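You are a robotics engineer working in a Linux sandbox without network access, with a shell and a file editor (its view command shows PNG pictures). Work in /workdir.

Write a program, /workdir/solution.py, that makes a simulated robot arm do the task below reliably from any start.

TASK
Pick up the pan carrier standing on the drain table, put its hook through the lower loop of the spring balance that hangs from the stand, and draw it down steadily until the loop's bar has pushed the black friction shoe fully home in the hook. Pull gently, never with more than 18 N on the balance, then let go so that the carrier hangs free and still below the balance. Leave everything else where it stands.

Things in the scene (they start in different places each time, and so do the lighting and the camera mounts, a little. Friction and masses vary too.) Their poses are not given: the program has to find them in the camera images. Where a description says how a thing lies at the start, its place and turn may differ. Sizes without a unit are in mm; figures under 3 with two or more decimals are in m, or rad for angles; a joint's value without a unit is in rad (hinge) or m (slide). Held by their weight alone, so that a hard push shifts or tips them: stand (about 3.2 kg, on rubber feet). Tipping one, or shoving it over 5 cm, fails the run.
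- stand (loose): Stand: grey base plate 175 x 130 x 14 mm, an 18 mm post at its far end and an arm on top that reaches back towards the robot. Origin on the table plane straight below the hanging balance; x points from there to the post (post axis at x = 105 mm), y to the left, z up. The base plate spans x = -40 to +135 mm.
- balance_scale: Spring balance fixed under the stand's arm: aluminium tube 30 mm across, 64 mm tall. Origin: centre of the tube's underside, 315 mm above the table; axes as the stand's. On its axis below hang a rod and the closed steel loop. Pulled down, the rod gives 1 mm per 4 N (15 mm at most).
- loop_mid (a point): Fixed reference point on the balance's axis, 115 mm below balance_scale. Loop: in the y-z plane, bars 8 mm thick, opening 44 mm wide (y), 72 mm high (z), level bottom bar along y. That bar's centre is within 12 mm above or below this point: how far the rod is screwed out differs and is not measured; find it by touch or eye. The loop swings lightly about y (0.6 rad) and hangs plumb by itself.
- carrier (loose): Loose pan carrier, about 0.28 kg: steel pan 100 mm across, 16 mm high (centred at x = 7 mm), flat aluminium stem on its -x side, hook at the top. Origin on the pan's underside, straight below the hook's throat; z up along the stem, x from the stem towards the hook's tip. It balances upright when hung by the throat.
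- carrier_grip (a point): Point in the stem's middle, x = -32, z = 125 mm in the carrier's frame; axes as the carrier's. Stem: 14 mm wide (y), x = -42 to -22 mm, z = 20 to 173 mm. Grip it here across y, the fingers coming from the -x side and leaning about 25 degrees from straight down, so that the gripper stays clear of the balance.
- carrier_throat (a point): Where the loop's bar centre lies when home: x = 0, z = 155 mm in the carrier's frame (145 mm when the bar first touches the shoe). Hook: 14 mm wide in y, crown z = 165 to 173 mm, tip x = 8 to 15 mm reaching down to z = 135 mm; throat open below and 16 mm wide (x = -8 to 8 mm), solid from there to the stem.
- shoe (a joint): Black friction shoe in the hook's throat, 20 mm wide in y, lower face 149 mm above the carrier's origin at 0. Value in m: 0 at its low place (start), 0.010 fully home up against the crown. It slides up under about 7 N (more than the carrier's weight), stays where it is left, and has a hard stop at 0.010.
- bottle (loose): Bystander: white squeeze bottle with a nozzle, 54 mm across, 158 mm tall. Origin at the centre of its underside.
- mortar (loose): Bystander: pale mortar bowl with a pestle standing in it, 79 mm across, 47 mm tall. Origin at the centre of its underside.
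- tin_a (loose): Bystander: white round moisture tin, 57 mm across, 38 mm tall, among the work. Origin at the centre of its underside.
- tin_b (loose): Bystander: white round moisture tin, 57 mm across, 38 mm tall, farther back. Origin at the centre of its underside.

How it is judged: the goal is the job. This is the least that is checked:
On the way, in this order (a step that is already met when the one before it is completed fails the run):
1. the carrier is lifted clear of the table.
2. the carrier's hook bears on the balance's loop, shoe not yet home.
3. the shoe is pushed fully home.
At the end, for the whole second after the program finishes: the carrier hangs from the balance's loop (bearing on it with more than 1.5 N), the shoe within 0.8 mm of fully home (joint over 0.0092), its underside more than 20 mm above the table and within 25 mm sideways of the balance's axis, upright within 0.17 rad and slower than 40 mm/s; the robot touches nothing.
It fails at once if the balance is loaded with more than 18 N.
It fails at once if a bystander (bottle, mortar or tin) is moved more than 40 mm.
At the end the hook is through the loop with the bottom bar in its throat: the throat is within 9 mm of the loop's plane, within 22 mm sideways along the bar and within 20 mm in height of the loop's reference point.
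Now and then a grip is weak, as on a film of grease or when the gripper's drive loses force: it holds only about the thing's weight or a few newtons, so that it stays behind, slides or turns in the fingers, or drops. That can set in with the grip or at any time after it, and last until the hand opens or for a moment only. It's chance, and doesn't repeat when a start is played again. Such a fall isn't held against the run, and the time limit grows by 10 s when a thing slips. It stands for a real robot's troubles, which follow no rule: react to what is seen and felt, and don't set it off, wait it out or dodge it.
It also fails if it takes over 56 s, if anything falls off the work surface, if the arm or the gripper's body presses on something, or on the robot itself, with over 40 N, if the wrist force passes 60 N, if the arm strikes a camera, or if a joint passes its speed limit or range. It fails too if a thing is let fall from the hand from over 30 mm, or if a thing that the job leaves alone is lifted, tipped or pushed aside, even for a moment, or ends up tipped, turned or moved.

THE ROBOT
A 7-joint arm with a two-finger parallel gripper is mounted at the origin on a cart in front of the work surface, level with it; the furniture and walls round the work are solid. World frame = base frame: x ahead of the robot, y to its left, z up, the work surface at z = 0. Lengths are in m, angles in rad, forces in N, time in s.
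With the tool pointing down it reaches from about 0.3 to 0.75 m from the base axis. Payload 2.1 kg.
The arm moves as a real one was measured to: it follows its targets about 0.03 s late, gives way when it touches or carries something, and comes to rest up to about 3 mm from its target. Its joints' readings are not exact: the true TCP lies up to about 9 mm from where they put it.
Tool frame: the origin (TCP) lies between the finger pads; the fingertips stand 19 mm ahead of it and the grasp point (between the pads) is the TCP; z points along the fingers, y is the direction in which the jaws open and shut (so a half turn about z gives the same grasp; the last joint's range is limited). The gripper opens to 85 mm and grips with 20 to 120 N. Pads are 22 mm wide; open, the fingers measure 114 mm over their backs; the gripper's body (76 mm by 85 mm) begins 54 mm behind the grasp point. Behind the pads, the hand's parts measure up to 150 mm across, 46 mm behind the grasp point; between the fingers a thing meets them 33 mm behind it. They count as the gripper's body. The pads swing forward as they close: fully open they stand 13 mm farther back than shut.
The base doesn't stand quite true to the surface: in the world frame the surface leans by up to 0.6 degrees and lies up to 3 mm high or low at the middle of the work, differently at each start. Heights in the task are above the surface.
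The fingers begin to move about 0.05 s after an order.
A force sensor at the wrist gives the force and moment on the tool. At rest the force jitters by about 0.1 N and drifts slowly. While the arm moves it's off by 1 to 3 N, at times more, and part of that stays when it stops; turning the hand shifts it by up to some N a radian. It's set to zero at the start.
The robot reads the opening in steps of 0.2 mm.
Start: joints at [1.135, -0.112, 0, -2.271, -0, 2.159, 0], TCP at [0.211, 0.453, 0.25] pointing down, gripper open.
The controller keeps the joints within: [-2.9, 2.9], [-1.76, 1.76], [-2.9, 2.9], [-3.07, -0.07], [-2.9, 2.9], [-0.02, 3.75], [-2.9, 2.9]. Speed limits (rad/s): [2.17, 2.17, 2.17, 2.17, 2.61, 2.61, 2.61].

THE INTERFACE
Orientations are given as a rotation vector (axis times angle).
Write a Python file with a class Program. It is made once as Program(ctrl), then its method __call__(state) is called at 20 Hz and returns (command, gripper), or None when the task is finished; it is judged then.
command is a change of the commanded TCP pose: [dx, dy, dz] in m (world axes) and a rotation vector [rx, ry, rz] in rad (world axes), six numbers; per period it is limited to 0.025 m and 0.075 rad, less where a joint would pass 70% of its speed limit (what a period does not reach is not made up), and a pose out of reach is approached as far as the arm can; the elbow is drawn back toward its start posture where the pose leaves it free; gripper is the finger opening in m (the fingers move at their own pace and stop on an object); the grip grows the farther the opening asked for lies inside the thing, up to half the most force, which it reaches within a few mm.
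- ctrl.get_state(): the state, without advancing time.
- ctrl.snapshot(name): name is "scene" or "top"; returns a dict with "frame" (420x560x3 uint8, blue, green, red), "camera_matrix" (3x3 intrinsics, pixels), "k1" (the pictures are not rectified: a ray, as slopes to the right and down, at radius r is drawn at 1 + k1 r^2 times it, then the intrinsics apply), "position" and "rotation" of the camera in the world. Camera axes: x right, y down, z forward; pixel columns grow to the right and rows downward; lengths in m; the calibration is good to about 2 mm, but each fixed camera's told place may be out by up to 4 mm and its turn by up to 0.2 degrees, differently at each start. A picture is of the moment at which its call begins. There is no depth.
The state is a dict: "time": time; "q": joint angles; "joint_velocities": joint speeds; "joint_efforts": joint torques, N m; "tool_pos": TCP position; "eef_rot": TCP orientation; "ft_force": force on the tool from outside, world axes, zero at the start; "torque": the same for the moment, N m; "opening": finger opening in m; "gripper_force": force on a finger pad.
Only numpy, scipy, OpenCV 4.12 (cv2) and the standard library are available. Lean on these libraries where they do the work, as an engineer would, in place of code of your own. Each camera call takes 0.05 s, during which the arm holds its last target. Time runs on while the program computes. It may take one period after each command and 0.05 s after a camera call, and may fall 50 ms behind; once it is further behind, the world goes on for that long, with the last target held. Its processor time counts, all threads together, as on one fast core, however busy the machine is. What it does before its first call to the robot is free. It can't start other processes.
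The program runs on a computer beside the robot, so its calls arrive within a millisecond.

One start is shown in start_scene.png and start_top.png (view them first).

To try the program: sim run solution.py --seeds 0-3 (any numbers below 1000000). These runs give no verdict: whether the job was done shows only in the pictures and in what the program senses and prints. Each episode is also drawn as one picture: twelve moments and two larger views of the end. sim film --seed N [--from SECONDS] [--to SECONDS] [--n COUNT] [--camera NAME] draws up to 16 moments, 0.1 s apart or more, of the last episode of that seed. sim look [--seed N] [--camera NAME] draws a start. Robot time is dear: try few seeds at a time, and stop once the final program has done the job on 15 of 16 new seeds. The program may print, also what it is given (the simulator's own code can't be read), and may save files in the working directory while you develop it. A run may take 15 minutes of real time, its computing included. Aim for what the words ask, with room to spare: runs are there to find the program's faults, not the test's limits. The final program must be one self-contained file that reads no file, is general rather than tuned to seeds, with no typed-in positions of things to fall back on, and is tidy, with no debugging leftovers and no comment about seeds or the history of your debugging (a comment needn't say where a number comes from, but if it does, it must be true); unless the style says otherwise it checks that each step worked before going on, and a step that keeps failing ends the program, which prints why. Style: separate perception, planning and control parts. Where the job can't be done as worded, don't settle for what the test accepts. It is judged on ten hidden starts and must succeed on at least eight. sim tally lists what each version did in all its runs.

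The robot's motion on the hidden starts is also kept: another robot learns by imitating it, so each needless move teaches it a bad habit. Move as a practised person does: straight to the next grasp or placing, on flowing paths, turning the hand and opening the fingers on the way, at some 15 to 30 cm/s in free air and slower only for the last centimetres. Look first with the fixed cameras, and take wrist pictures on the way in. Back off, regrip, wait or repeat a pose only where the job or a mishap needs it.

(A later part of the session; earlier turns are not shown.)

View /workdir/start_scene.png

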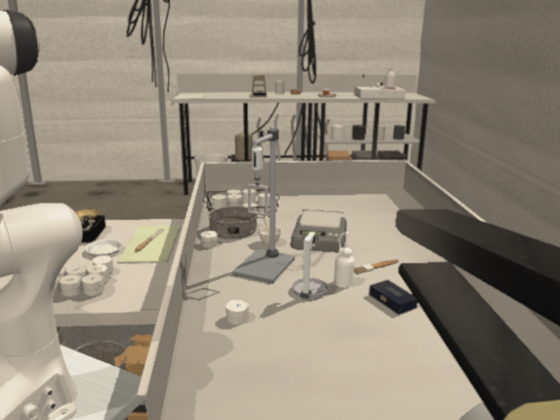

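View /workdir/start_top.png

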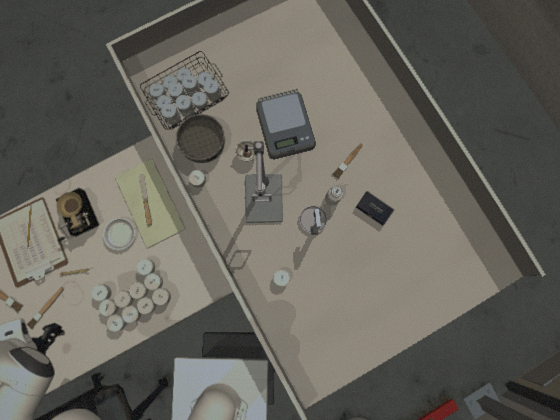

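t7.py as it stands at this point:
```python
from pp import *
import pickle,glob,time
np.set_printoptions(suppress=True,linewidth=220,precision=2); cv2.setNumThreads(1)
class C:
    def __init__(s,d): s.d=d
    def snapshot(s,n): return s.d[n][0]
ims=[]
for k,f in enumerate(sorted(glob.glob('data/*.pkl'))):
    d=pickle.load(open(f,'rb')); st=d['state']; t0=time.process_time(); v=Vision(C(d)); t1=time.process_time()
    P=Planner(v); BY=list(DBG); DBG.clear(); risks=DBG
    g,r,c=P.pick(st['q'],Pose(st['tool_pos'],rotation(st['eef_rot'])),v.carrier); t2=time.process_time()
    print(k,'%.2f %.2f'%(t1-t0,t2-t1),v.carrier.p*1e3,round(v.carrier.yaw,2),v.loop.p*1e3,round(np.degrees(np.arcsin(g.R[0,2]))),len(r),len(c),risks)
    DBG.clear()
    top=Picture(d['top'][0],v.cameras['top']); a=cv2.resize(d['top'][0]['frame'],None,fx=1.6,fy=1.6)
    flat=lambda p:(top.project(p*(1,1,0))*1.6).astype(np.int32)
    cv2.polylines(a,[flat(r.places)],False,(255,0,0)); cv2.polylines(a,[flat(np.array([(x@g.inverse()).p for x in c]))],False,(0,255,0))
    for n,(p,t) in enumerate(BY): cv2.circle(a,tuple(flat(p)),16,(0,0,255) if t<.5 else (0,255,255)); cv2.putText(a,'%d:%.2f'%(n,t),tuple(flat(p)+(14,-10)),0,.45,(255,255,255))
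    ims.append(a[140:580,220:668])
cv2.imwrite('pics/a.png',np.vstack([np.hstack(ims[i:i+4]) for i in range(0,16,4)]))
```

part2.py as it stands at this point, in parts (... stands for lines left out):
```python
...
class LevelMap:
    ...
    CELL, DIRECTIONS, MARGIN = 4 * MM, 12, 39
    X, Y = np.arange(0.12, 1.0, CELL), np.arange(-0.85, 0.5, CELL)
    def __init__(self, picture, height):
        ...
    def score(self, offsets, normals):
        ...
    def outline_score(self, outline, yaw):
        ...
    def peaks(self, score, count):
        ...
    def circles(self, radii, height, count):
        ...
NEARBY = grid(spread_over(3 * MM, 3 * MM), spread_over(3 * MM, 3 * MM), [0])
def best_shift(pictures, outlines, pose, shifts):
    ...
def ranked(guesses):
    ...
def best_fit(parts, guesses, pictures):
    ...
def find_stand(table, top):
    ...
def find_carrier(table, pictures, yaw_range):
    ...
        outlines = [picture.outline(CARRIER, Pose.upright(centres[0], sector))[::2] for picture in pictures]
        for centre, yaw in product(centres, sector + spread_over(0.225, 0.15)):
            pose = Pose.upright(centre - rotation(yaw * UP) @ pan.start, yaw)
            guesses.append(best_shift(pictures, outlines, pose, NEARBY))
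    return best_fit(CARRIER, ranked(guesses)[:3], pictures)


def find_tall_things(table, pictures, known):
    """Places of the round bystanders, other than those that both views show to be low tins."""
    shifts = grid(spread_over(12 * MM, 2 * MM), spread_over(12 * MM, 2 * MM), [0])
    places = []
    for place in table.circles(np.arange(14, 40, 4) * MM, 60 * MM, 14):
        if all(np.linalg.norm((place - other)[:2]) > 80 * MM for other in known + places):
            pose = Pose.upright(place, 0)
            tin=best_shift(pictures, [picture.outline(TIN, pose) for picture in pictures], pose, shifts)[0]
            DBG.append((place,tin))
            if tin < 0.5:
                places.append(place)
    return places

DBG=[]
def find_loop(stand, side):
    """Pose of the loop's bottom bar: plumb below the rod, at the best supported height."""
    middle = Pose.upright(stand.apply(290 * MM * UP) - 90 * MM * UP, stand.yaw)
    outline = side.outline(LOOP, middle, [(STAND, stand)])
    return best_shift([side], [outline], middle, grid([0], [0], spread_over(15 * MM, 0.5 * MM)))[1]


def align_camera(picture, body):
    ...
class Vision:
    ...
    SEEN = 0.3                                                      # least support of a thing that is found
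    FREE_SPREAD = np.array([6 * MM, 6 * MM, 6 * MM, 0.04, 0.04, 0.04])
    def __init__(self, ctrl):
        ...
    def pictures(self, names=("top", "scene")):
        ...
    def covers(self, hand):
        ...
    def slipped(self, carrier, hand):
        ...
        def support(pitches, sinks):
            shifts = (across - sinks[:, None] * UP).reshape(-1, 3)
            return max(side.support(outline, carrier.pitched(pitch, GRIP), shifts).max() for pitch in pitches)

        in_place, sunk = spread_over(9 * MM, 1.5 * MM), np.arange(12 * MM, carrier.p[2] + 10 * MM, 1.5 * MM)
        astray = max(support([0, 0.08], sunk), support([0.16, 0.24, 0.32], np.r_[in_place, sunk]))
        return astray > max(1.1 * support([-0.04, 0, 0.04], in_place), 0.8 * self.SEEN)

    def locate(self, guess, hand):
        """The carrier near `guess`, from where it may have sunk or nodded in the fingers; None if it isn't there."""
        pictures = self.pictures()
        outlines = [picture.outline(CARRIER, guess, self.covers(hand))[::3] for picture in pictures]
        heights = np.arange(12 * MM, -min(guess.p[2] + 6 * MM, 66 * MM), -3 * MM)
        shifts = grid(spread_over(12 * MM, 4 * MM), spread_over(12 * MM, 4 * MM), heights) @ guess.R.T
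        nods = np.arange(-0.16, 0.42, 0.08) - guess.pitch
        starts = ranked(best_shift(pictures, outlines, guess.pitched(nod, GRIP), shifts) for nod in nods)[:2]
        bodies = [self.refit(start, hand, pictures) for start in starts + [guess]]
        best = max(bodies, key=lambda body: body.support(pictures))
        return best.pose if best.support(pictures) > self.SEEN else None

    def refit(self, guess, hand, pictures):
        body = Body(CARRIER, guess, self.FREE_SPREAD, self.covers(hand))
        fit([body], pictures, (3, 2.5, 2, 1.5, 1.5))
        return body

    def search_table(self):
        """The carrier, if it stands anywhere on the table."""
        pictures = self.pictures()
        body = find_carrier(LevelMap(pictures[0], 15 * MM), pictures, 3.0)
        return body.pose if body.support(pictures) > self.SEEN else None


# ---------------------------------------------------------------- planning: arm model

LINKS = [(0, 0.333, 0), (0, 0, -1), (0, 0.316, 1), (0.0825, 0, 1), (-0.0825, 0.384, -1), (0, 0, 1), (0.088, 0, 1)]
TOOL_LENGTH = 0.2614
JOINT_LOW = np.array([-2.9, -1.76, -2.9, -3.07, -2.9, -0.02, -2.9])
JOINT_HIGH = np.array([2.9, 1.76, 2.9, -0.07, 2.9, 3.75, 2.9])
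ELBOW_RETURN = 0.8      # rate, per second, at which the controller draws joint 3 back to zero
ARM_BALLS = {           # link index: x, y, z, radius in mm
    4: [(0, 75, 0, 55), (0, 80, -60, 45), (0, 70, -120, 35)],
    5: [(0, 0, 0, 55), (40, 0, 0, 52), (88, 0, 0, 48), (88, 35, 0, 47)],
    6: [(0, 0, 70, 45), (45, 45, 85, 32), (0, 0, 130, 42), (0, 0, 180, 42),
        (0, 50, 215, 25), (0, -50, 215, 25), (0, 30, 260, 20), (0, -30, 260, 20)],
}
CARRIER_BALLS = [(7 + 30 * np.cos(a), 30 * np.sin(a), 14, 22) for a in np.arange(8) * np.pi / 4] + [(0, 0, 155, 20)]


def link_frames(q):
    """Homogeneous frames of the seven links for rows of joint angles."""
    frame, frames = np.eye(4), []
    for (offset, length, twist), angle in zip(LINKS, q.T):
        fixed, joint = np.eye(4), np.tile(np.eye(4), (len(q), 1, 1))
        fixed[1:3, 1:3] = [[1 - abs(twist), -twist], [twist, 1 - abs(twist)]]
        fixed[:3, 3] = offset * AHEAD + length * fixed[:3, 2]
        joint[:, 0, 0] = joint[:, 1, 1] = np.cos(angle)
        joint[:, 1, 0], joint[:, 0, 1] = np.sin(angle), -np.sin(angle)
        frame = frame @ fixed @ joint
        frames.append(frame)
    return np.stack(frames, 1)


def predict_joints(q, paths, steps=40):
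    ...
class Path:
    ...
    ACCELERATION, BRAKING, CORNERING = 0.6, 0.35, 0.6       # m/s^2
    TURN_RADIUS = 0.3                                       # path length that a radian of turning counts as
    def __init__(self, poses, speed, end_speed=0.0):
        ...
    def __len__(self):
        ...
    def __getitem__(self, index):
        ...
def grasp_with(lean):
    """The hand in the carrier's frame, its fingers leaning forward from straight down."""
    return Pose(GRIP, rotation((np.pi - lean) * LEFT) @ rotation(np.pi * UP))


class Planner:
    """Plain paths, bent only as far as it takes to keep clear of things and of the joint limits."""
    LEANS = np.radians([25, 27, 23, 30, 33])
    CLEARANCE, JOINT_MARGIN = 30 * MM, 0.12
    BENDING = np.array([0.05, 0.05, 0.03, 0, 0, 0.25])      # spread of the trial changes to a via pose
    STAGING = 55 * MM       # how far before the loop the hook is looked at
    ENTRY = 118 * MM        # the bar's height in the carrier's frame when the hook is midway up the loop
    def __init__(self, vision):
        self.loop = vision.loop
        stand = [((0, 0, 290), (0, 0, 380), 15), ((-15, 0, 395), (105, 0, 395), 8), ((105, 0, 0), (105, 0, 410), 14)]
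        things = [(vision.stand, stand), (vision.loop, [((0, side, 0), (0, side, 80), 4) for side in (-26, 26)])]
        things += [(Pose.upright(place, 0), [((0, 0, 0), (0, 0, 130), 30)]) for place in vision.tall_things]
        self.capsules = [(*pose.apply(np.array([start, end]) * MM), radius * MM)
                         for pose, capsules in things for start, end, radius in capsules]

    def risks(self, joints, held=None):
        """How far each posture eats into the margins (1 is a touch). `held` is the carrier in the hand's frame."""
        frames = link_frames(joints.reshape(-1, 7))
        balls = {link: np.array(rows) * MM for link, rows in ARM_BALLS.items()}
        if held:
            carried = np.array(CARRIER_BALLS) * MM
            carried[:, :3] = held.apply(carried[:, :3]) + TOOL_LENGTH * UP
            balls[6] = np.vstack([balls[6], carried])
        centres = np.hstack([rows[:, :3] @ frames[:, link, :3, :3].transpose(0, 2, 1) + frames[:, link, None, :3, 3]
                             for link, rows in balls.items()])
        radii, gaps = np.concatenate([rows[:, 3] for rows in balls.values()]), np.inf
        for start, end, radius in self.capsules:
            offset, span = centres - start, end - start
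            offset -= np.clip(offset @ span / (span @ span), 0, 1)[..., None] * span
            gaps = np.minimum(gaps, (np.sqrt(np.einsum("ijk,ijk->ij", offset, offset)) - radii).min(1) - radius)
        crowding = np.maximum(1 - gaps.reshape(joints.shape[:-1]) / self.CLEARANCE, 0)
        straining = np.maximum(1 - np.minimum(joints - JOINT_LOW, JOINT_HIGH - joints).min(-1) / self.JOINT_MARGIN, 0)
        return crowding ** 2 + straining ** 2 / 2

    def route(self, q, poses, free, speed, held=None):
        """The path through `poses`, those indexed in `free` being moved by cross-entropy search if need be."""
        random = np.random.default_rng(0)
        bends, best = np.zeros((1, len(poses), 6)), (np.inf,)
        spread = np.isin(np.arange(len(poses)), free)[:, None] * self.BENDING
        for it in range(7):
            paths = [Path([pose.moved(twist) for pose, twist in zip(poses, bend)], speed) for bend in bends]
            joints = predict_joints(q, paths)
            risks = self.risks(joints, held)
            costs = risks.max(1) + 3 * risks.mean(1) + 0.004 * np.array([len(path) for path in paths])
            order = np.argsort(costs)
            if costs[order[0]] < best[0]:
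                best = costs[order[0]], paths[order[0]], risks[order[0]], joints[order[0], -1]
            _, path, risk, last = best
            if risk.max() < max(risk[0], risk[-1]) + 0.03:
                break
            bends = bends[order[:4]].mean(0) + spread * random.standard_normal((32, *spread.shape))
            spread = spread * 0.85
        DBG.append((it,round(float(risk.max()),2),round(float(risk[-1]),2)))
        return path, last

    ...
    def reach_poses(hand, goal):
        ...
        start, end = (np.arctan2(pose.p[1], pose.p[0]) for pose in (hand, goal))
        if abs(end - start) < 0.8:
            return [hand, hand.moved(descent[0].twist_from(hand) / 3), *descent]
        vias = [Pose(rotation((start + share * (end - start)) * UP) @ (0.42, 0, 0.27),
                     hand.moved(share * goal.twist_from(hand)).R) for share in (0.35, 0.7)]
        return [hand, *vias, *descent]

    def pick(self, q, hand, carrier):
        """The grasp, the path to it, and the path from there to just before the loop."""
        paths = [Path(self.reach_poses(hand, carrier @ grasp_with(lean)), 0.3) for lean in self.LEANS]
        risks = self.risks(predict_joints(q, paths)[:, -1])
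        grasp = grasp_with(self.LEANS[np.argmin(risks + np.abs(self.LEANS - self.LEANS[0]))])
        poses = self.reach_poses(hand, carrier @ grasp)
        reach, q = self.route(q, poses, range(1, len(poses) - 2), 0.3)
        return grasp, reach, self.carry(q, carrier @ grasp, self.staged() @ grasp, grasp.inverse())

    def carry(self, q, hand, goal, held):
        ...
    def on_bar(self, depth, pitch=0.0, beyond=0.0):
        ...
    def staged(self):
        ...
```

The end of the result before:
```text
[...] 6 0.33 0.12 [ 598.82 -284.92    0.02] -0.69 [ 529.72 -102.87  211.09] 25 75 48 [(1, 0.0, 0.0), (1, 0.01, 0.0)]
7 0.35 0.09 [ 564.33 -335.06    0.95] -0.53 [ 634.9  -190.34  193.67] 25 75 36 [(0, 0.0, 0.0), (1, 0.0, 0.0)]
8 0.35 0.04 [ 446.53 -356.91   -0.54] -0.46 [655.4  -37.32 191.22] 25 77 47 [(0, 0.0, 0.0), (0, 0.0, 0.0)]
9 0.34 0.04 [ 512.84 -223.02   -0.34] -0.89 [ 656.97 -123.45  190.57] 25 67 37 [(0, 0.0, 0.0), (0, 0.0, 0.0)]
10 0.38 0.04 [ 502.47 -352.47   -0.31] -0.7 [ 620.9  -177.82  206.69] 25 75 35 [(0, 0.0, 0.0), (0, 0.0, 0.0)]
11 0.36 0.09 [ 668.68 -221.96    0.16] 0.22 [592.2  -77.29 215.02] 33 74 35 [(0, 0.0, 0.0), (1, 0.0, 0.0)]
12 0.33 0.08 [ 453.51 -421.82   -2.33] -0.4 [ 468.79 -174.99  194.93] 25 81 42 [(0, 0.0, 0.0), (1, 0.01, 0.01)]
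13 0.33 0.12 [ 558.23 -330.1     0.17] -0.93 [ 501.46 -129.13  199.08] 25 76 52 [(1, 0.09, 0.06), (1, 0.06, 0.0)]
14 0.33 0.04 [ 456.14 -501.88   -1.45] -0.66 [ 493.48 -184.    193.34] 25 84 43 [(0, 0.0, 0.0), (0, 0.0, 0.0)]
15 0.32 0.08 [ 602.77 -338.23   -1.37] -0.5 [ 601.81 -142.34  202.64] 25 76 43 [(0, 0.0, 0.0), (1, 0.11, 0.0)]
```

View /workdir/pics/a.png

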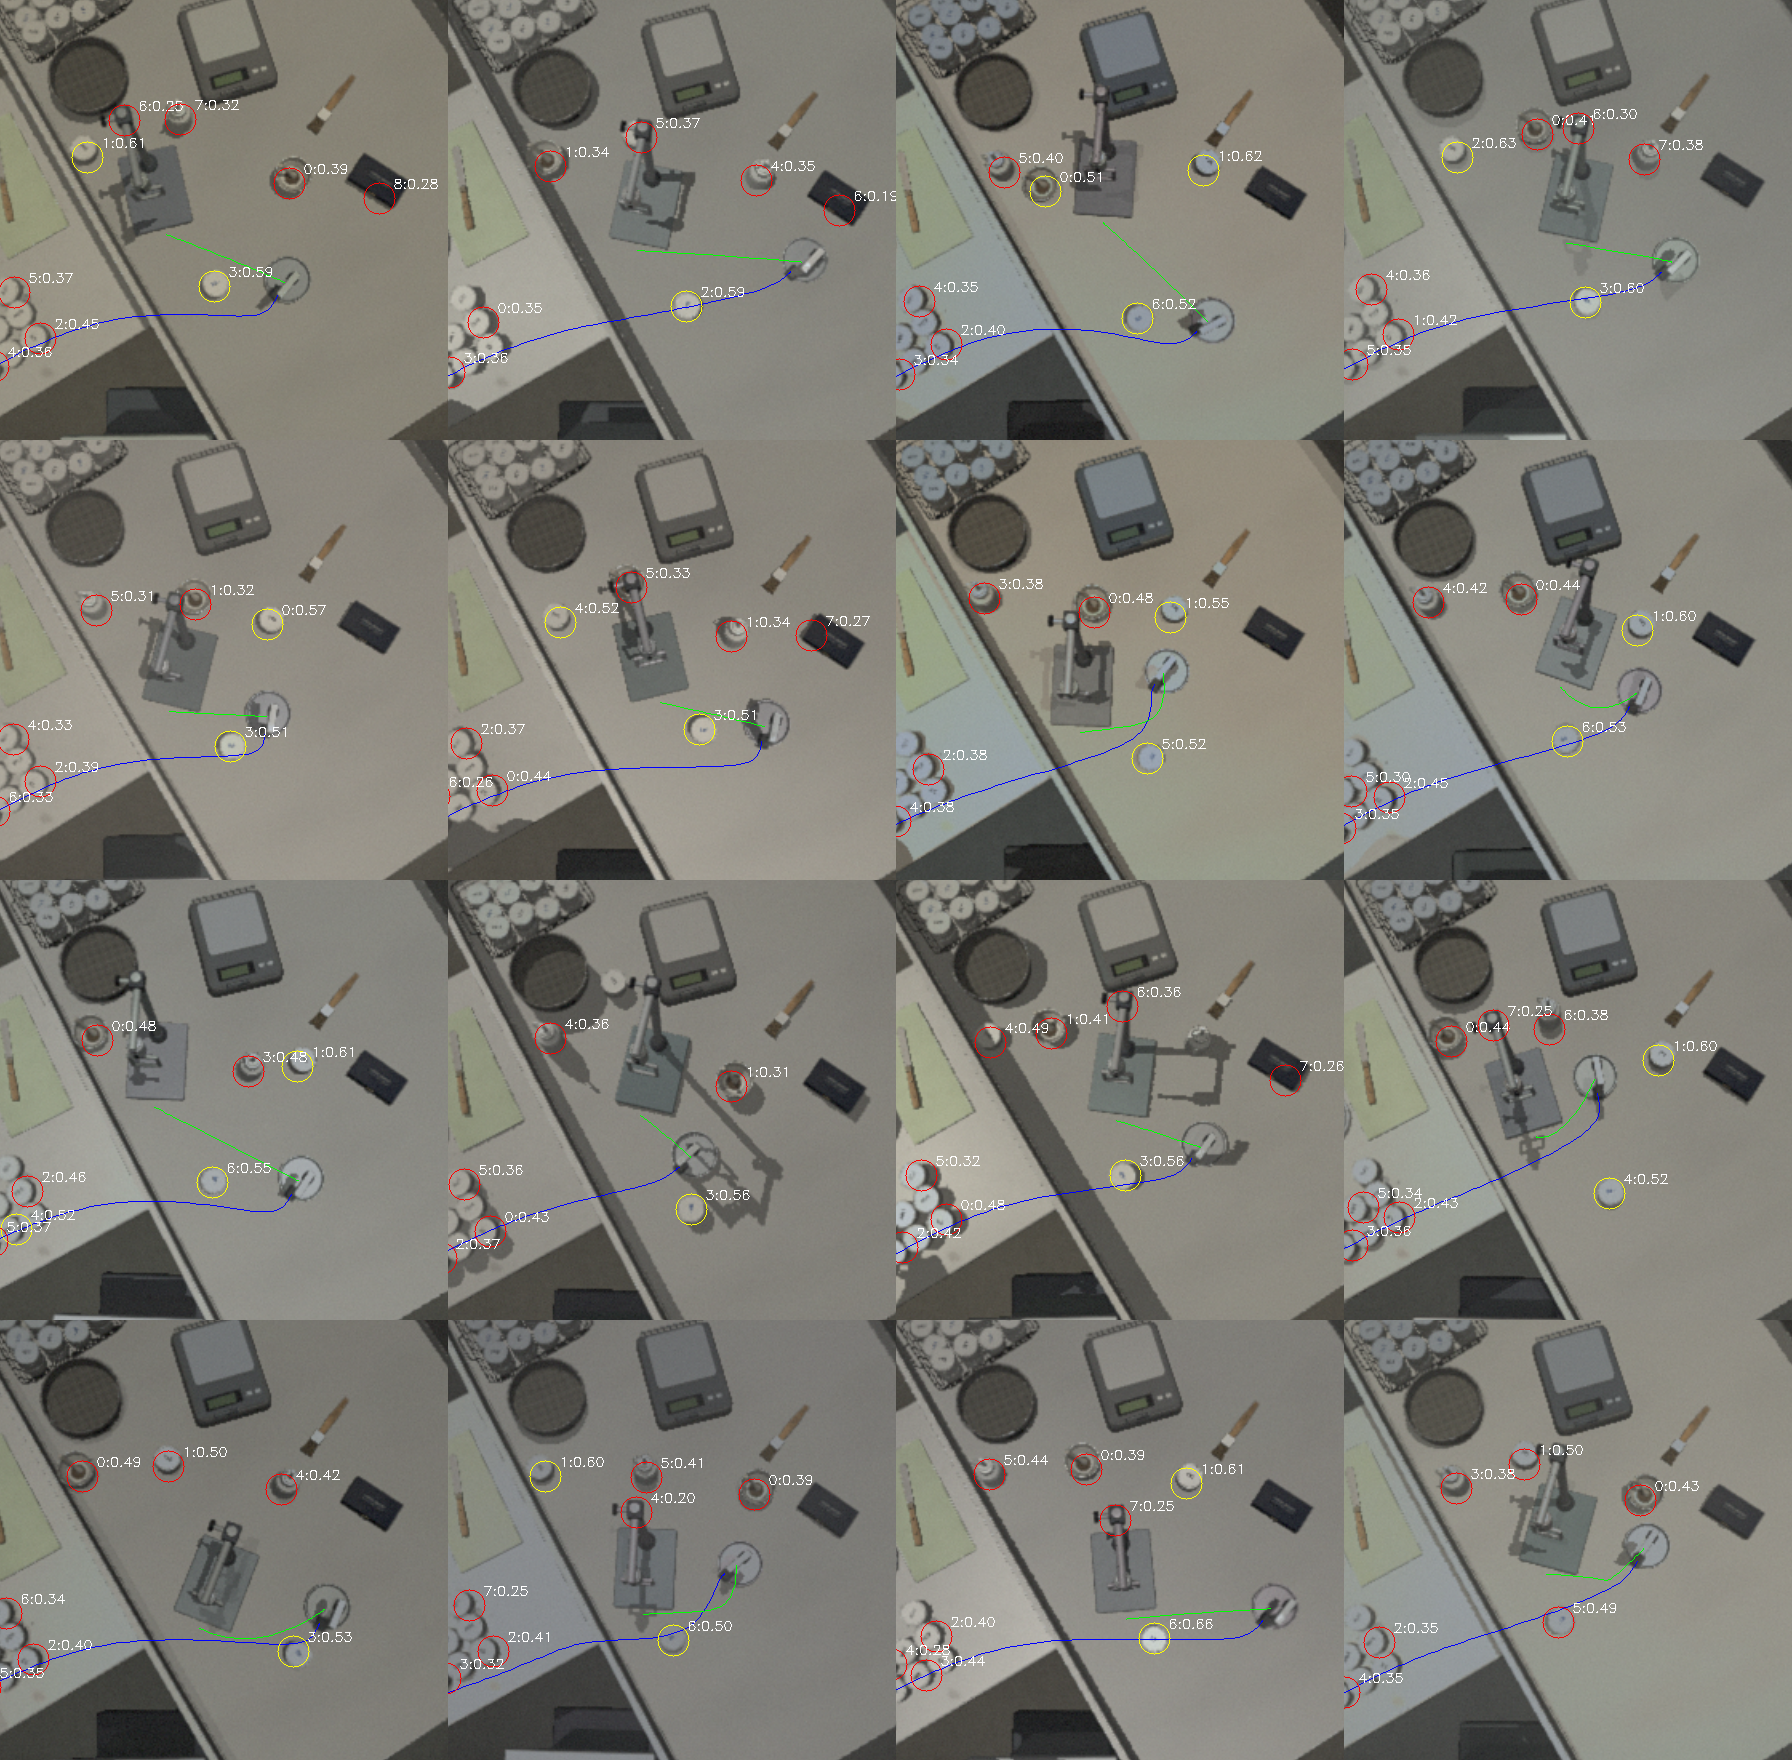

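```bash
cd /workdir; python3 - <<'E'
s=open('part2.py').read()
a=s.index('def find_tall'); b=s.index('def find_loop')
s=s[:a]+'''def find_tall_things(table, pictures, known):
    """Places of the round bystanders, other than those that show themselves to be low tins with a plain lid."""
    top, places = pictures[0], []
    shifts = grid(spread_over(12 * MM, 2 * MM), spread_over(12 * MM, 2 * MM), [0])
    for place in table.circles(np.arange(14, 40, 4) * MM, 60 * MM, 18):
        if all(np.linalg.norm((place - other)[:2]) > 80 * MM for other in known + places):
            pose = Pose.upright(place, 0)
            support, pose = best_shift(pictures, [picture.outline(TIN, pose) for picture in pictures], pose, shifts)
            DBG.append((place,support - top.support(top.outline(LID, pose), pose)[0]))
            if support - top.support(top.outline(LID, pose), pose)[0] < 0.3:
                places.append(place)
    return places

DBG=[]
'''+s[b:]
s=s.replace("118 * MM        # the bar","116 * MM        # the bar")
open('part2.py','w').write(s)
s=open('part1.py').read()
s=s.replace("HAND = [","LID = [Rod((0, 0, 37), (0, 0, 38), radius, rims=(1,)) for radius in (19, 16, 13)]   # where a tin has no edges\nHAND = [")
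open('part1.py','w').write(s)
s=open('t7.py').read().replace("t<.5","t<.3").replace("    ims.app","    print('     ',[((p[:2]*1e3).astype(int).tolist(),round(float(t),2)) for p,t in BY if p[1]<.15])\n    ims.app")
open('t7.py','w').write(s)
E
sed -i 's/(0, 0, 37), (0, 0, 38), radius, rims=(1,)) for radius in (19, 16, 13)/(0, 0, 37), (0, 0, 38), 18, rims=(1,))/' part1.py
cat part1.py part2.py > pp.py; OMP_NUM_THREADS=1 python3 t7.py | grep '^  '
```

```text
      [([680, -333], 0.02), ([745, 108], 0.42), ([458, -166], 0.47), ([827, 27], -0.08), ([827, -96], 0.08), ([641, -531], 0.04), ([625, 54], 0.1)]
      [([753, 100], 0.03), ([446, -201], 0.46), ([722, -356], -0.04), ([819, -100], 0.19), ([656, -538], 0.07), ([795, -391], 0.1), ([357, -34], 0.14)]
      [([694, -15], 0.07), ([737, -372], 0.56), ([741, 77], 0.07), ([411, -217], 0.41), ([647, -539], 0.25)]
      [([796, -105], -0.09), ([749, 73], 0.53), ([423, -206], 0.49), ([807, -198], -0.11), ([734, -341], 0.05), ([691, -489], 0.18)]
      [([695, -302], 0.45), ([745, -143], -0.24), ([427, -213], 0.41), ([737, 81], 0.03), ([652, -539], 0.14)]
      [([690, -306], -0.0), ([488, -236], 0.35), ([721, 69], 0.47), ([802, -85], 0.0), ([694, -484], 0.14), ([791, -387], 0.09), ([352, -31], 0.11)]
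      [([741, -135], -0.04), ([725, -306], 0.37), ([779, 112], 0.12), ([415, -244], 0.31), ([651, -538], 0.14)]
      [([780, -89], -0.03), ([703, -345], 0.53), ([780, 116], 0.18), ([466, -182], 0.36), ([827, -236], 0.24)]
      [([748, 100], 0.18), ([702, -353], 0.4), ([686, -244], 0.1), ([438, -170], 0.37), ([647, -535], 0.03)]
      [([670, -310], 0.09), ([403, -224], 0.51), ([771, 93], 0.14), ([446, -275], 0.19), ([643, -538], 0.15)]
      [([768, -27], 0.04), ([446, -186], 0.42), ([752, 112], 0.46), ([826, -190], -0.08), ([644, -547], -0.01)]
      [([752, 100], 0.2), ([714, -364], 0.53), ([419, -256], 0.44), ([783, -120], 0.13), ([791, 7], 0.09), ([652, -539], 0.16), ([799, -391], -0.03)]
      [([753, 100], 0.23), ([772, -89], 0.29), ([365, -352], 0.23), ([718, -337], 0.01), ([652, -539], 0.2), ([799, -391], -0.05)]
      [([718, -369], -0.14), ([749, 104], 0.45), ([671, -105], -0.3), ([753, -124], 0.27), ([392, -194], 0.46), ([796, -392], 0.14), ([644, -539], 0.15)]
      [([772, -101], -0.12), ([737, -326], 0.42), ([764, 116], 0.14), ([396, -248], 0.46), ([655, -167], -0.11), ([652, -543], 0.13), ([353, -39], 0.15)]
      [([709, -334], -0.09), ([795, -78], 0.19), ([740, 72], 0.05), ([446, -152], 0.34), ([682, -481], 0.18)]
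```

```bash
cd /workdir; python3 - <<'E'
s=open('part2.py').read()
s=s.replace("            DBG.append((place,support - top.support(top.outline(LID, pose), pose)[0]))\n","").replace("pose)[0] < 0.3:","pose)[0] < 0.22:").replace("\nDBG=[]\n","\n").replace("60 * MM, 18)","60 * MM, 16)").replace("> 80 * MM for","> 90 * MM for")
s=s.replace("        DBG.append((it,round(float(risk.max()),2),round(float(risk[-1]),2)))\n","").replace("for it in range(7)","for _ in range(7)")
a=s.index("        stand = [((0, 0, 290)"); b=s.index("    def risks")
s=s[:a]+'''        self.stand = capsules(vision.stand, STAND_CAPSULES) + capsules(vision.loop, LOOP_CAPSULES)
        self.bystanders = [capsule for place in vision.tall_things
                           for capsule in capsules(Pose.upright(place, 0), BYSTANDER_CAPSULES)]

'''+s[b:]
a=s.index("        radii, gaps = np.conc"); b=s.index("    def route")
s=s[:a]+'''        radii = np.concatenate([rows[:, 3] for rows in balls.values()])

        def crowding(things):
            gaps = np.full(len(centres), self.CLEARANCE)
            for start, end, radius in things:
                offset, span = centres - start, end - start
                offset -= np.clip(offset @ span / (span @ span), 0, 1)[..., None] * span
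                gaps = np.minimum(gaps, (np.sqrt(np.einsum("ijk,ijk->ij", offset, offset)) - radii).min(1) - radius)
            return (1 - gaps.reshape(joints.shape[:-1]) / self.CLEARANCE) ** 2

        straining = np.maximum(1 - np.minimum(joints - JOINT_LOW, JOINT_HIGH - joints).min(-1) / self.JOINT_MARGIN, 0)
        # A bystander may be only a shadow, so it must never drive the arm into the stand.
        return crowding(self.stand) + 0.3 * np.log1p(crowding(self.bystanders)) + straining ** 2 / 2

'''+s[b:]
s=s.replace('''[(0, 0, 155, 20)]

''','''[(0, 0, 155, 20)]
STAND_CAPSULES = [((0, 0, 290), (0, 0, 380), 15), ((-15, 0, 395), (105, 0, 395), 8), ((105, 0, 0), (105, 0, 410), 14)]
LOOP_CAPSULES = [((0, side, 0), (0, side, 80), 4) for side in (-26, 26)]
BYSTANDER_CAPSULES = [((0, 0, 0), (0, 0, 130), 30)]


def capsules(pose, rows):
    """Ends and radii in the world, from rows of ends and radius in mm."""
    return [(*pose.apply(np.array([start, end]) * MM), radius * MM) for start, end, radius in rows]

''')
a=s.index("    def locate("); b=s.index("# ---------------------------------------------------------------- planning: arm model")
s=s[:a]+'''    def refit(self, guess, hand, pictures):
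        body = Body(CARRIER, guess, self.FREE_SPREAD, self.covers(hand))
        fit([body], pictures, (3, 2.5, 2, 1.5, 1.5))
        return body

    def starts_near(self, guess, hand, pictures):
        """Likely poses of a carrier that may have sunk or nodded, from `guess`, in the fingers."""
        outlines = [picture.outline(CARRIER, guess, self.covers(hand))[::3] for picture in pictures]
        heights = np.arange(12 * MM, -np.clip(guess.p[2] + 6 * MM, 12 * MM, 66 * MM), -3 * MM)
        shifts = grid(spread_over(12 * MM, 4 * MM), spread_over(12 * MM, 4 * MM), heights) @ rotation(guess.yaw * UP).T
        nods = np.arange(-0.16, 0.42, 0.08) - guess.pitch
        return ranked(best_shift(pictures, outlines, guess.pitched(nod, GRIP), shifts) for nod in nods)[:2] + [guess]

    def locate(self, guesses, hand, anywhere=False):
        """The carrier near one of `guesses`, or standing `anywhere` on the table; None if it isn't seen."""
        pictures = self.pictures()
        starts = [start for guess in guesses for start in self.starts_near(guess, hand, pictures)]
        if anywhere:
            starts.append(find_carrier(LevelMap(pictures[0], 15 * MM), pictures, 3.0).pose)
        best = max((self.refit(start, hand, pictures) for start in starts), key=lambda body: body.support(pictures))
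        return best.pose if best.support(pictures) > self.SEEN else None

    def track(self, carrier, hand):
        return self.refit(carrier, hand, self.pictures()).pose


'''+s[b:]
a=s.index("    def pick(self")
s=s[:a]+'''    def reach(self, q, hand, carrier):
        """The grasp whose lean leaves the wrist most room, and the path to it."""
        paths = [Path(self.reach_poses(hand, carrier @ grasp_with(lean)), 0.3) for lean in self.LEANS]
        risks = self.risks(predict_joints(q, paths)[:, -1])
        grasp = grasp_with(self.LEANS[np.argmin(risks + np.abs(self.LEANS - self.LEANS[0]))])
        poses = self.reach_poses(hand, carrier @ grasp)
        if np.linalg.norm(hand.p - poses[-1].p) < 30 * MM:
            return grasp, Path([hand, poses[-1]], 0.1)
        return grasp, self.route(q, poses, range(1, len(poses) - 2), 0.3)

    def carry(self, q, hand, held, ending):
        """Rise straight to the travelling height, cross over, and end through the carrier poses `ending`."""
        ending = [pose @ held.inverse() for pose in ending]
        climb = self.TRAVEL_HEIGHT - (hand @ held).p[2]
        poses = [hand] + [hand.shifted(share * climb * UP) for share in (0.5, 1) if climb > 15 * MM]
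        vias = [poses[-1].moved(share * ending[0].twist_from(poses[-1])) for share in (0.35, 0.7)]
        return self.route(q, poses + vias + ending, (len(poses), len(poses) + 1), 0.25, held)

    def put_back(self, q, hand, held, place):
        """A path that ends with the carrier upright just above `place`."""
        hover = place.shifted(8 * MM * UP)
        if np.linalg.norm(((hand @ held).apply(GRIP) - place.apply(GRIP))[:2]) < 30 * MM:
            return Path([hand, hover @ held.inverse()], 0.1)
        return self.carry(q, hand, held, [place.shifted(self.TRAVEL_HEIGHT * UP), hover])

    def on_bar(self, depth, beyond=0.0):
        """Upright carrier pose that has the bar `depth` up its axis, with the throat `beyond` the loop's plane."""
        return self.loop @ Pose.upright(beyond * AHEAD - depth * UP, 0)

    def staged(self):
        return self.on_bar(self.ENTRY, -self.STAGING)

    def insertion(self, hand, held, beyond, end_speed):
        """Line up, pass the hook through the loop and curve down towards the bar."""
        now = self.loop.local((hand @ held).apply(THROAT))[0]
        stations = [(self.ENTRY, 0.85 * now), (self.ENTRY, 0.5 * now), (self.ENTRY, beyond), (122 * MM, beyond)]
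        return Path([hand] + [self.on_bar(*station) @ held.inverse() for station in stations], 0.12, end_speed)

    def extraction(self, hand, held):
        """Lift the hook off the bar and back it out of the loop, however the carrier hangs in the fingers."""
        throat = self.loop.local((hand @ held).apply(THROAT))
        raised = hand.shifted((THROAT[2] - self.ENTRY - throat[2]) * UP)
        return Path([hand, raised, raised, raised.shifted(-(self.STAGING + throat[0]) * self.loop.R[:, 0])], 0.1)

    @staticmethod
    def withdrawal(hand, distance):
        """Take the open fingers back and up off the stem."""
        back = unit(hand.R[:, 2] * (-1, -1, 0))
        return Path([hand, hand.shifted(distance * unit(back + 0.9 * UP))], 0.2)

    def near_loop(self, carrier):
        return np.abs(self.loop.local(carrier.apply(THROAT))).max() < 40 * MM

    def hooked(self, carrier):
        """Does the bar lie in the throat?"""
        ahead, aside, above = self.loop.local(carrier.apply(THROAT))
        return abs(ahead) < 12 * MM and abs(aside) < 22 * MM and -20 * MM < above < 4 * MM


'''
s=s.replace("best = costs[order[0]], paths[order[0]], risks[order[0]], joints[order[0], -1]","best = costs[order[0]], paths[order[0]], risks[order[0]]").replace("_, path, risk, last = best","_, path, risk = best").replace("return path, last","return path").replace("            joints = predict_joints(q, paths)\n            risks = self.risks(joints, held)","            risks = self.risks(predict_joints(q, paths), held)")
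s=s.replace("    STAGING = 55","    TRAVEL_HEIGHT = 85 * MM\n    STAGING = 55")
s=s.replace("    LEANS = np.radians([25, 27, 23, 30, 33])\n    CLEAR","    LEANS = np.radians([25, 27, 23, 30, 33])\n    CLEAR")
open('part2.py','w').write(s)
E
cat > part3.py <<'E'
# ---------------------------------------------------------------- control

class Arm:
    """Servoing and touch. Its moves are generators that yield one (command, gripper) per period."""
    GAIN = 0.15             # share of the tracking error made up per period
    LAG = 0.55              # periods by which the hand trails the goal last sent
    BUMP = 10.0             # N
    OPEN = 56 * MM

    def __init__(self, state):
        self.forces = deque(maxlen=4)
        self.sense(state)
        self.goal = self.previous = self.hand
        self.jaws = state["opening"]

    def sense(self, state):
        self.time, self.q = state["time"], np.array(state["q"])
        self.hand = Pose(np.array(state["tool_pos"]), rotation(state["eef_rot"]))
        self.opening, self.squeeze = state["opening"], state["gripper_force"]
        self.force = np.array(state["ft_force"])
        self.forces.append(self.force)

    @property
    def steady_force(self):
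        return np.mean(self.forces, 0)

    @property
    def on_stem(self):
        return self.jaws == 0 and 10 * MM < self.opening < 18 * MM

    @property
    def firm(self):
        return self.on_stem and self.squeeze > 30

    def step(self, goal, corrected=1.0):
        """Send the next goal, and make up the tracking error along the `corrected` axes."""
        error = self.goal.twist_from(self.hand) + self.LAG * self.previous.twist_from(self.goal)
        command = goal.twist_from(self.goal) + self.GAIN * corrected * error
        self.previous, self.goal = self.goal, goal
        yield command, self.jaws

    def hold(self, periods, corrected=1.0):
        for _ in range(periods):
            yield from self.step(self.goal, corrected)

    def halt(self):
        """Come to rest, and take the pose reached as the goal."""
        yield from self.hold(4, 0)
        self.goal = self.previous = self.hand

    def follow(self, path, watch=None):
        before = self.steady_force
        for goal in path:
            if np.linalg.norm(self.force - before) > self.BUMP:
                raise Mishap("the hand ran into something")
            if watch:
                watch()
            yield from self.step(goal)

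    def sink(self, speed):
        """One period straight down, leaving the height to the arm's own compliance."""
        yield from self.step(self.goal.shifted(-speed * PERIOD * UP), np.array([1, 1, 0, 1, 1, 1]))

    def close(self):
        self.jaws = 0.0
        for _ in range(20):
            yield from self.hold(1, self.squeeze < 1)
            if self.firm:
                yield from self.hold(1, 0)
                return
        raise Mishap("the fingers have no firm hold on the stem")

    def open(self):
        self.jaws = self.OPEN
        for _ in range(20):
            yield from self.hold(1, 0)
            if self.opening > 0.7 * self.OPEN:
                self.goal = self.previous = self.hand
                return
        raise GiveUp("the fingers don't open")


class Job:
    """The task as a chain of steps. Each step is a generator that returns the step to take next."""
    WEIGHT = 2.75               # N, the carrier's
    SPRING = 4 / MM             # N/m, the balance's
    TOUCH, PULL, HARD_PULL = 2.0, 12.5, 14.5     # N on the balance
    LOWERING = 0.03             # m/s
    MISHAPS = 7                 # allowed in all
    LAST_WAIT = 50.0            # s after which the swing is no longer waited out

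    def __init__(self, ctrl, arm):
        self.arm, self.vision = arm, Vision(ctrl)
        self.planner = Planner(self.vision)
        self.carrier = self.home = self.vision.carrier      # where it was last seen; where it last stood
        self.grasp = None       # the hand in the carrier's frame, as planned
        self.held = None        # the carrier in the hand's frame, as last seen
        self.empty = None       # upward force reading with the hand empty
        self.beyond = 0.0       # correction of the aim along the hook, learnt by touch

    def run(self):
        step, mishaps = self.pick_up, 0
        while step:
            try:
                step = yield from step()
            except Mishap as mishap:
                mishaps += 1
                if mishaps > self.MISHAPS:
                    raise GiveUp(f"too many mishaps, the last: {mishap}") from None
                print(f"{self.arm.time:.1f} s: {mishap}")
                step = self.recover

    # The steps when all goes well.

    def pick_up(self):
        arm = self.arm
        self.grasp, path = self.planner.reach(arm.q, arm.goal, self.carrier)
        self.held, self.home, arm.jaws = self.grasp.inverse(), self.carrier, arm.OPEN
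        yield from arm.follow(path)
        yield from arm.hold(1)
        self.empty = arm.steady_force[2]
        yield from arm.close()
        return self.carry

    def carry(self):
        arm = self.arm
        lift_checked = (arm.hand @ self.held).p[2] > 25 * MM

        def watch():
            nonlocal lift_checked
            carrier = arm.hand @ self.held
            if not arm.firm:
                raise Mishap("the grip gave way")
            if lift_checked and min(force[2] for force in arm.forces) > self.empty - 0.2 * self.WEIGHT:
                raise Mishap("the carrier's weight is gone from the hand")
            if not lift_checked and carrier.p[2] > 25 * MM:
                lift_checked = True
                if self.vision.slipped(carrier, arm.hand):
                    raise Mishap("the carrier slipped as it was lifted")

        yield from arm.follow(self.planner.carry(arm.q, arm.goal, self.held, [self.planner.staged()]), watch)
        yield from arm.hold(3)
        if not self.look_in_hand():
            raise Mishap("the carrier slipped on the way")
        return self.hook_on

    def hook_on(self):
        arm = self.arm
        at_rest = arm.steady_force[2]
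        yield from arm.follow(self.planner.insertion(arm.goal, self.held, self.beyond, self.LOWERING))
        for _ in range(4):
            yield from arm.sink(self.LOWERING)
        unloaded = min(arm.steady_force[2], at_rest + 1.0)
        self.empty = unloaded + self.WEIGHT
        given = yield from self.draw_down(unloaded)
        if given is None or given < 6 * MM:
            depth = (arm.hand @ self.held).local(self.planner.loop.p)[2] - self.HARD_PULL / self.SPRING
            self.beyond += -6 * MM if given is not None and depth > 135 * MM else 6 * MM
            raise Mishap("the hook missed the bar" if given is None else "the bar isn't on the shoe")
        return self.let_go

    def let_go(self):
        arm = self.arm
        yield from self.ease_off()
        self.carrier = self.planner.on_bar(155 * MM)
        yield from arm.open()
        yield from arm.follow(self.planner.withdrawal(arm.goal, 65 * MM))
        carrier = self.vision.locate([self.carrier], arm.hand)
        if carrier is None or not self.planner.hooked(carrier):
            raise Mishap("the carrier doesn't hang from the loop")
        yield from self.wait_until_still(carrier)
        print("The carrier hangs from the balance with its shoe home.")

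    # Recovery.

    def recover(self):
        """Find out where the carrier is, rest it safely, and choose the step that takes it from there."""
        arm, planner = self.arm, self.planner
        yield from arm.halt()
        if arm.on_stem:
            well_held = self.look_in_hand()
            if arm.steady_force[2] > self.empty + 1.5:
                yield from self.ease_off()
                self.carrier = arm.hand @ self.held
            if not planner.hooked(self.carrier):
                if well_held:
                    return self.try_again if planner.near_loop(self.carrier) else self.carry
                yield from self.put_back()
        yield from arm.open()
        carrier = self.vision.locate([self.carrier], arm.hand) if self.held else None
        if carrier is None or np.linalg.norm(carrier.apply(GRIP) - arm.hand.p) > 28 * MM:
            yield from arm.follow(planner.withdrawal(arm.goal, 110 * MM))
            carrier = self.vision.locate([self.carrier, planner.on_bar(145 * MM)], arm.hand, anywhere=True)
        if carrier is None:
            raise GiveUp("the carrier is lost from sight, or has fallen over")
        if planner.hooked(carrier):
            self.carrier = yield from self.wait_until_still(carrier, 0.05)
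            return self.regrip
        self.carrier = carrier
        return self.pick_up

    def try_again(self):
        """Raise the well held carrier off the bar, ready to hook it on anew."""
        raised = self.planner.on_bar(self.planner.ENTRY).p[2] - self.carrier.p[2]
        yield from self.arm.follow(Path([self.arm.goal, self.arm.goal.shifted(raised * UP)], 0.1))
        yield from self.arm.hold(3)
        return self.hook_on

    def put_back(self):
        """Stand a badly held carrier on the table, unless it rests there already."""
        arm, planner = self.arm, self.planner
        if self.carrier.p[2] < 5 * MM:
            return
        if planner.near_loop(self.carrier):
            yield from arm.follow(planner.extraction(arm.goal, self.held))
        yield from arm.follow(planner.put_back(arm.q, arm.goal, self.held, self.home))
        while arm.force[2] < self.empty + 1.5 and (arm.hand @ self.held).p[2] > self.home.p[2] - 8 * MM:
            yield from arm.sink(self.LOWERING)
        self.carrier = arm.hand @ self.held

    def regrip(self):
        """Take the hanging carrier afresh and finish the pull."""
        arm = self.arm
        goal = self.carrier @ self.grasp
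        yield from arm.follow(Path([arm.goal, goal], 0.1))
        yield from arm.hold(4)
        self.empty, self.held = arm.steady_force[2], self.grasp.inverse()
        yield from arm.close()
        if (yield from self.draw_down(self.empty - self.WEIGHT)) is None:
            raise Mishap("the carrier came off the bar")
        return self.let_go

    # Sensing and feeling, shared by the steps.

    def look_in_hand(self):
        """Measure how the carrier sits in the fingers; is that still about as it was gripped?"""
        arm = self.arm
        seen = self.vision.locate([arm.hand @ self.held], arm.hand)
        if seen is None:
            self.carrier = arm.hand @ self.held
            return False
        self.carrier, self.held = seen, arm.hand.inverse() @ seen
        change = self.grasp @ self.held
        return arm.firm and abs(change.pitch) < 0.12 and np.linalg.norm(change.apply(GRIP) - GRIP) < 20 * MM

    def draw_down(self, unloaded):
        """Lower until the balance bears the full pull. Returns how far the shoe gave, or None if no bar was met."""
        arm = self.arm
        touched_at, sideways = arm.hand.p[2], arm.steady_force[:2]
        while True:
            load = arm.force[2] - unloaded
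            depth = (arm.hand @ self.held).local(self.planner.loop.p)[2]
            if load < self.TOUCH:
                touched_at = arm.hand.p[2] + max(load, 0) / self.SPRING
            given = touched_at - arm.hand.p[2] - load / self.SPRING
            target = self.PULL if given > 9.5 * MM else self.HARD_PULL
            if load > target:
                return given
            if load < self.TOUCH and depth > 160 * MM:
                return None
            if given > 18 * MM:
                raise Mishap("the fingers slid down the stem")
            if np.linalg.norm(arm.force[:2] - sideways) > 6:
                raise Mishap("the carrier is caught sideways")
            free = load < self.TOUCH and depth < 141 * MM
            yield from arm.sink(self.LOWERING if free else np.clip(4 * MM * (target - load), 5 * MM, 16 * MM))

    def ease_off(self):
        """Rise until the hand neither presses the carrier down nor bears it."""
        arm = self.arm
        for _ in range(60):
            excess = arm.force[2] - self.empty
            if excess < 0.8:
                break
            yield from arm.sink(-np.clip(4 * MM * excess, 5 * MM, 25 * MM))
        yield from arm.hold(2, np.array([1, 1, 0, 1, 1, 1]))

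    def wait_until_still(self, carrier, speed=0.025):
        """Watch the pan until it has been slower than `speed` for half a swing; returns the carrier's pose."""
        arm = self.arm
        sightings = deque(maxlen=4)
        while arm.time < self.LAST_WAIT:
            yield from arm.hold(1, 0)
            carrier = self.vision.track(carrier, arm.hand)
            sightings.append(np.r_[arm.time, carrier.p[:2]])
            steps = np.diff(sightings, axis=0)
            if len(steps) == 3 and (np.linalg.norm(steps[:, 1:], axis=1) < speed * steps[:, 0]).all():
                return carrier
        raise GiveUp("the carrier is still swinging")


class Program:
    def __init__(self, ctrl):
        self.ctrl, self.arm, self.commands = ctrl, None, None

    def __call__(self, state):
        try:
            if self.arm is None:
                self.arm = Arm(state)
                self.commands = Job(self.ctrl, self.arm).run()
            self.arm.sense(state)
            return next(self.commands, None)
        except GiveUp as reason:
            print(f"Stopped: {reason}.")
            return None
E
cat > devtail.py <<'E'


# ---- development logging
import pickle as _pk, os as _os
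_Base = Program
class _Spy:
    def __init__(s,c): s.c=c; s.shots=[]
    def snapshot(s,n):
        r=s.c.snapshot(n); s.shots.append((n,s.st,r)); return r
def _f(p): return None if p is None else (p.p,p.R)
_calls=[]
def _wrap(name):
    f=getattr(Vision,name)
    def g(self,*a,**k):
        n=len(self.ctrl.shots); r=f(self,*a,**k); _calls.append((name,n,a,k,r)); _calls_v[:]=[self]; return r
    setattr(Vision,name,g)
_calls_v=[]
for _n in ('slipped','locate','track'): _wrap(_n)
def _plain(x):
    if isinstance(x,Pose): return ('pose',x.p,x.R)
    if isinstance(x,(list,tuple)): return [_plain(y) for y in x]
    if isinstance(x,dict): return {k:_plain(y) for k,y in x.items()}
    return x
class Program(_Base):
    def __init__(s,c): s.spy=_Spy(c); _Base.__init__(s,s.spy); s.log=[]
    def __call__(s,st):
        s.spy.st=st; r=_Base.__call__(s,st)
        g=s.commands; names=[]
        while g is not None and getattr(g,'gi_frame',None): names.append(g.gi_code.co_name); g=g.gi_yieldfrom
        if r is not None: s.job=s.commands.gi_frame.f_locals['self']; r=fault(s,st,names,r)
        s.log.append(('.'.join(names[1:3]),st,_plain(s.arm.goal),s.job.empty,_plain(s.job.held)))
        if r is None:
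            i=int(abs(s.spy.shots[0][2]['position'][0])*1e8)%1000000; v=s.job.vision
            _os.makedirs('/workdir/logs',exist_ok=True)
            _pk.dump(dict(log=s.log,shots=s.spy.shots,calls=_plain(_calls),v=_plain([v.stand,v.loop,v.carrier,v.cameras])),open('/workdir/logs/%06d.pk'%i,'wb')); print('log %06d'%i)
        return r
def fault(s,st,names,r): return r
E
cat > mk.sh <<'E'
cat part1.py part2.py part3.py > solution.py; cat solution.py devtail.py > dev.py
E
sh mk.sh; sim run dev.py --seeds 1-3
```

```text
seed 1: ran (14.41 s, 0.56 s of it while the program computed)
  peaks (forces smoothed over 0.04 s; joint_speed as a share of its limit): {'wrist_N': 9.79, 'joint_speed': 0.75}
  printed:
    The carrier hangs from the balance with its shoe home.
    log 685476
seed 2: ran (13.99 s, 0.49 s of it while the program computed)
  peaks (forces smoothed over 0.04 s; joint_speed as a share of its limit): {'wrist_N': 9.18, 'joint_speed': 0.49}
  printed:
    The carrier hangs from the balance with its shoe home.
    log 643330
seed 3: ran (14.61 s, 0.51 s of it while the program computed)
  peaks (forces smoothed over 0.04 s; joint_speed as a share of its limit): {'wrist_N': 9.25, 'joint_speed': 0.72}
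  printed:
    The carrier hangs from the balance with its shoe home.
    log 965654
seed 1 drawn, picture: /workdir/pics/film_20_1.png
seed 2 drawn, picture: /workdir/pics/film_20_2.png
seed 3 drawn, picture: /workdir/pics/film_20_3.png
3 run
```

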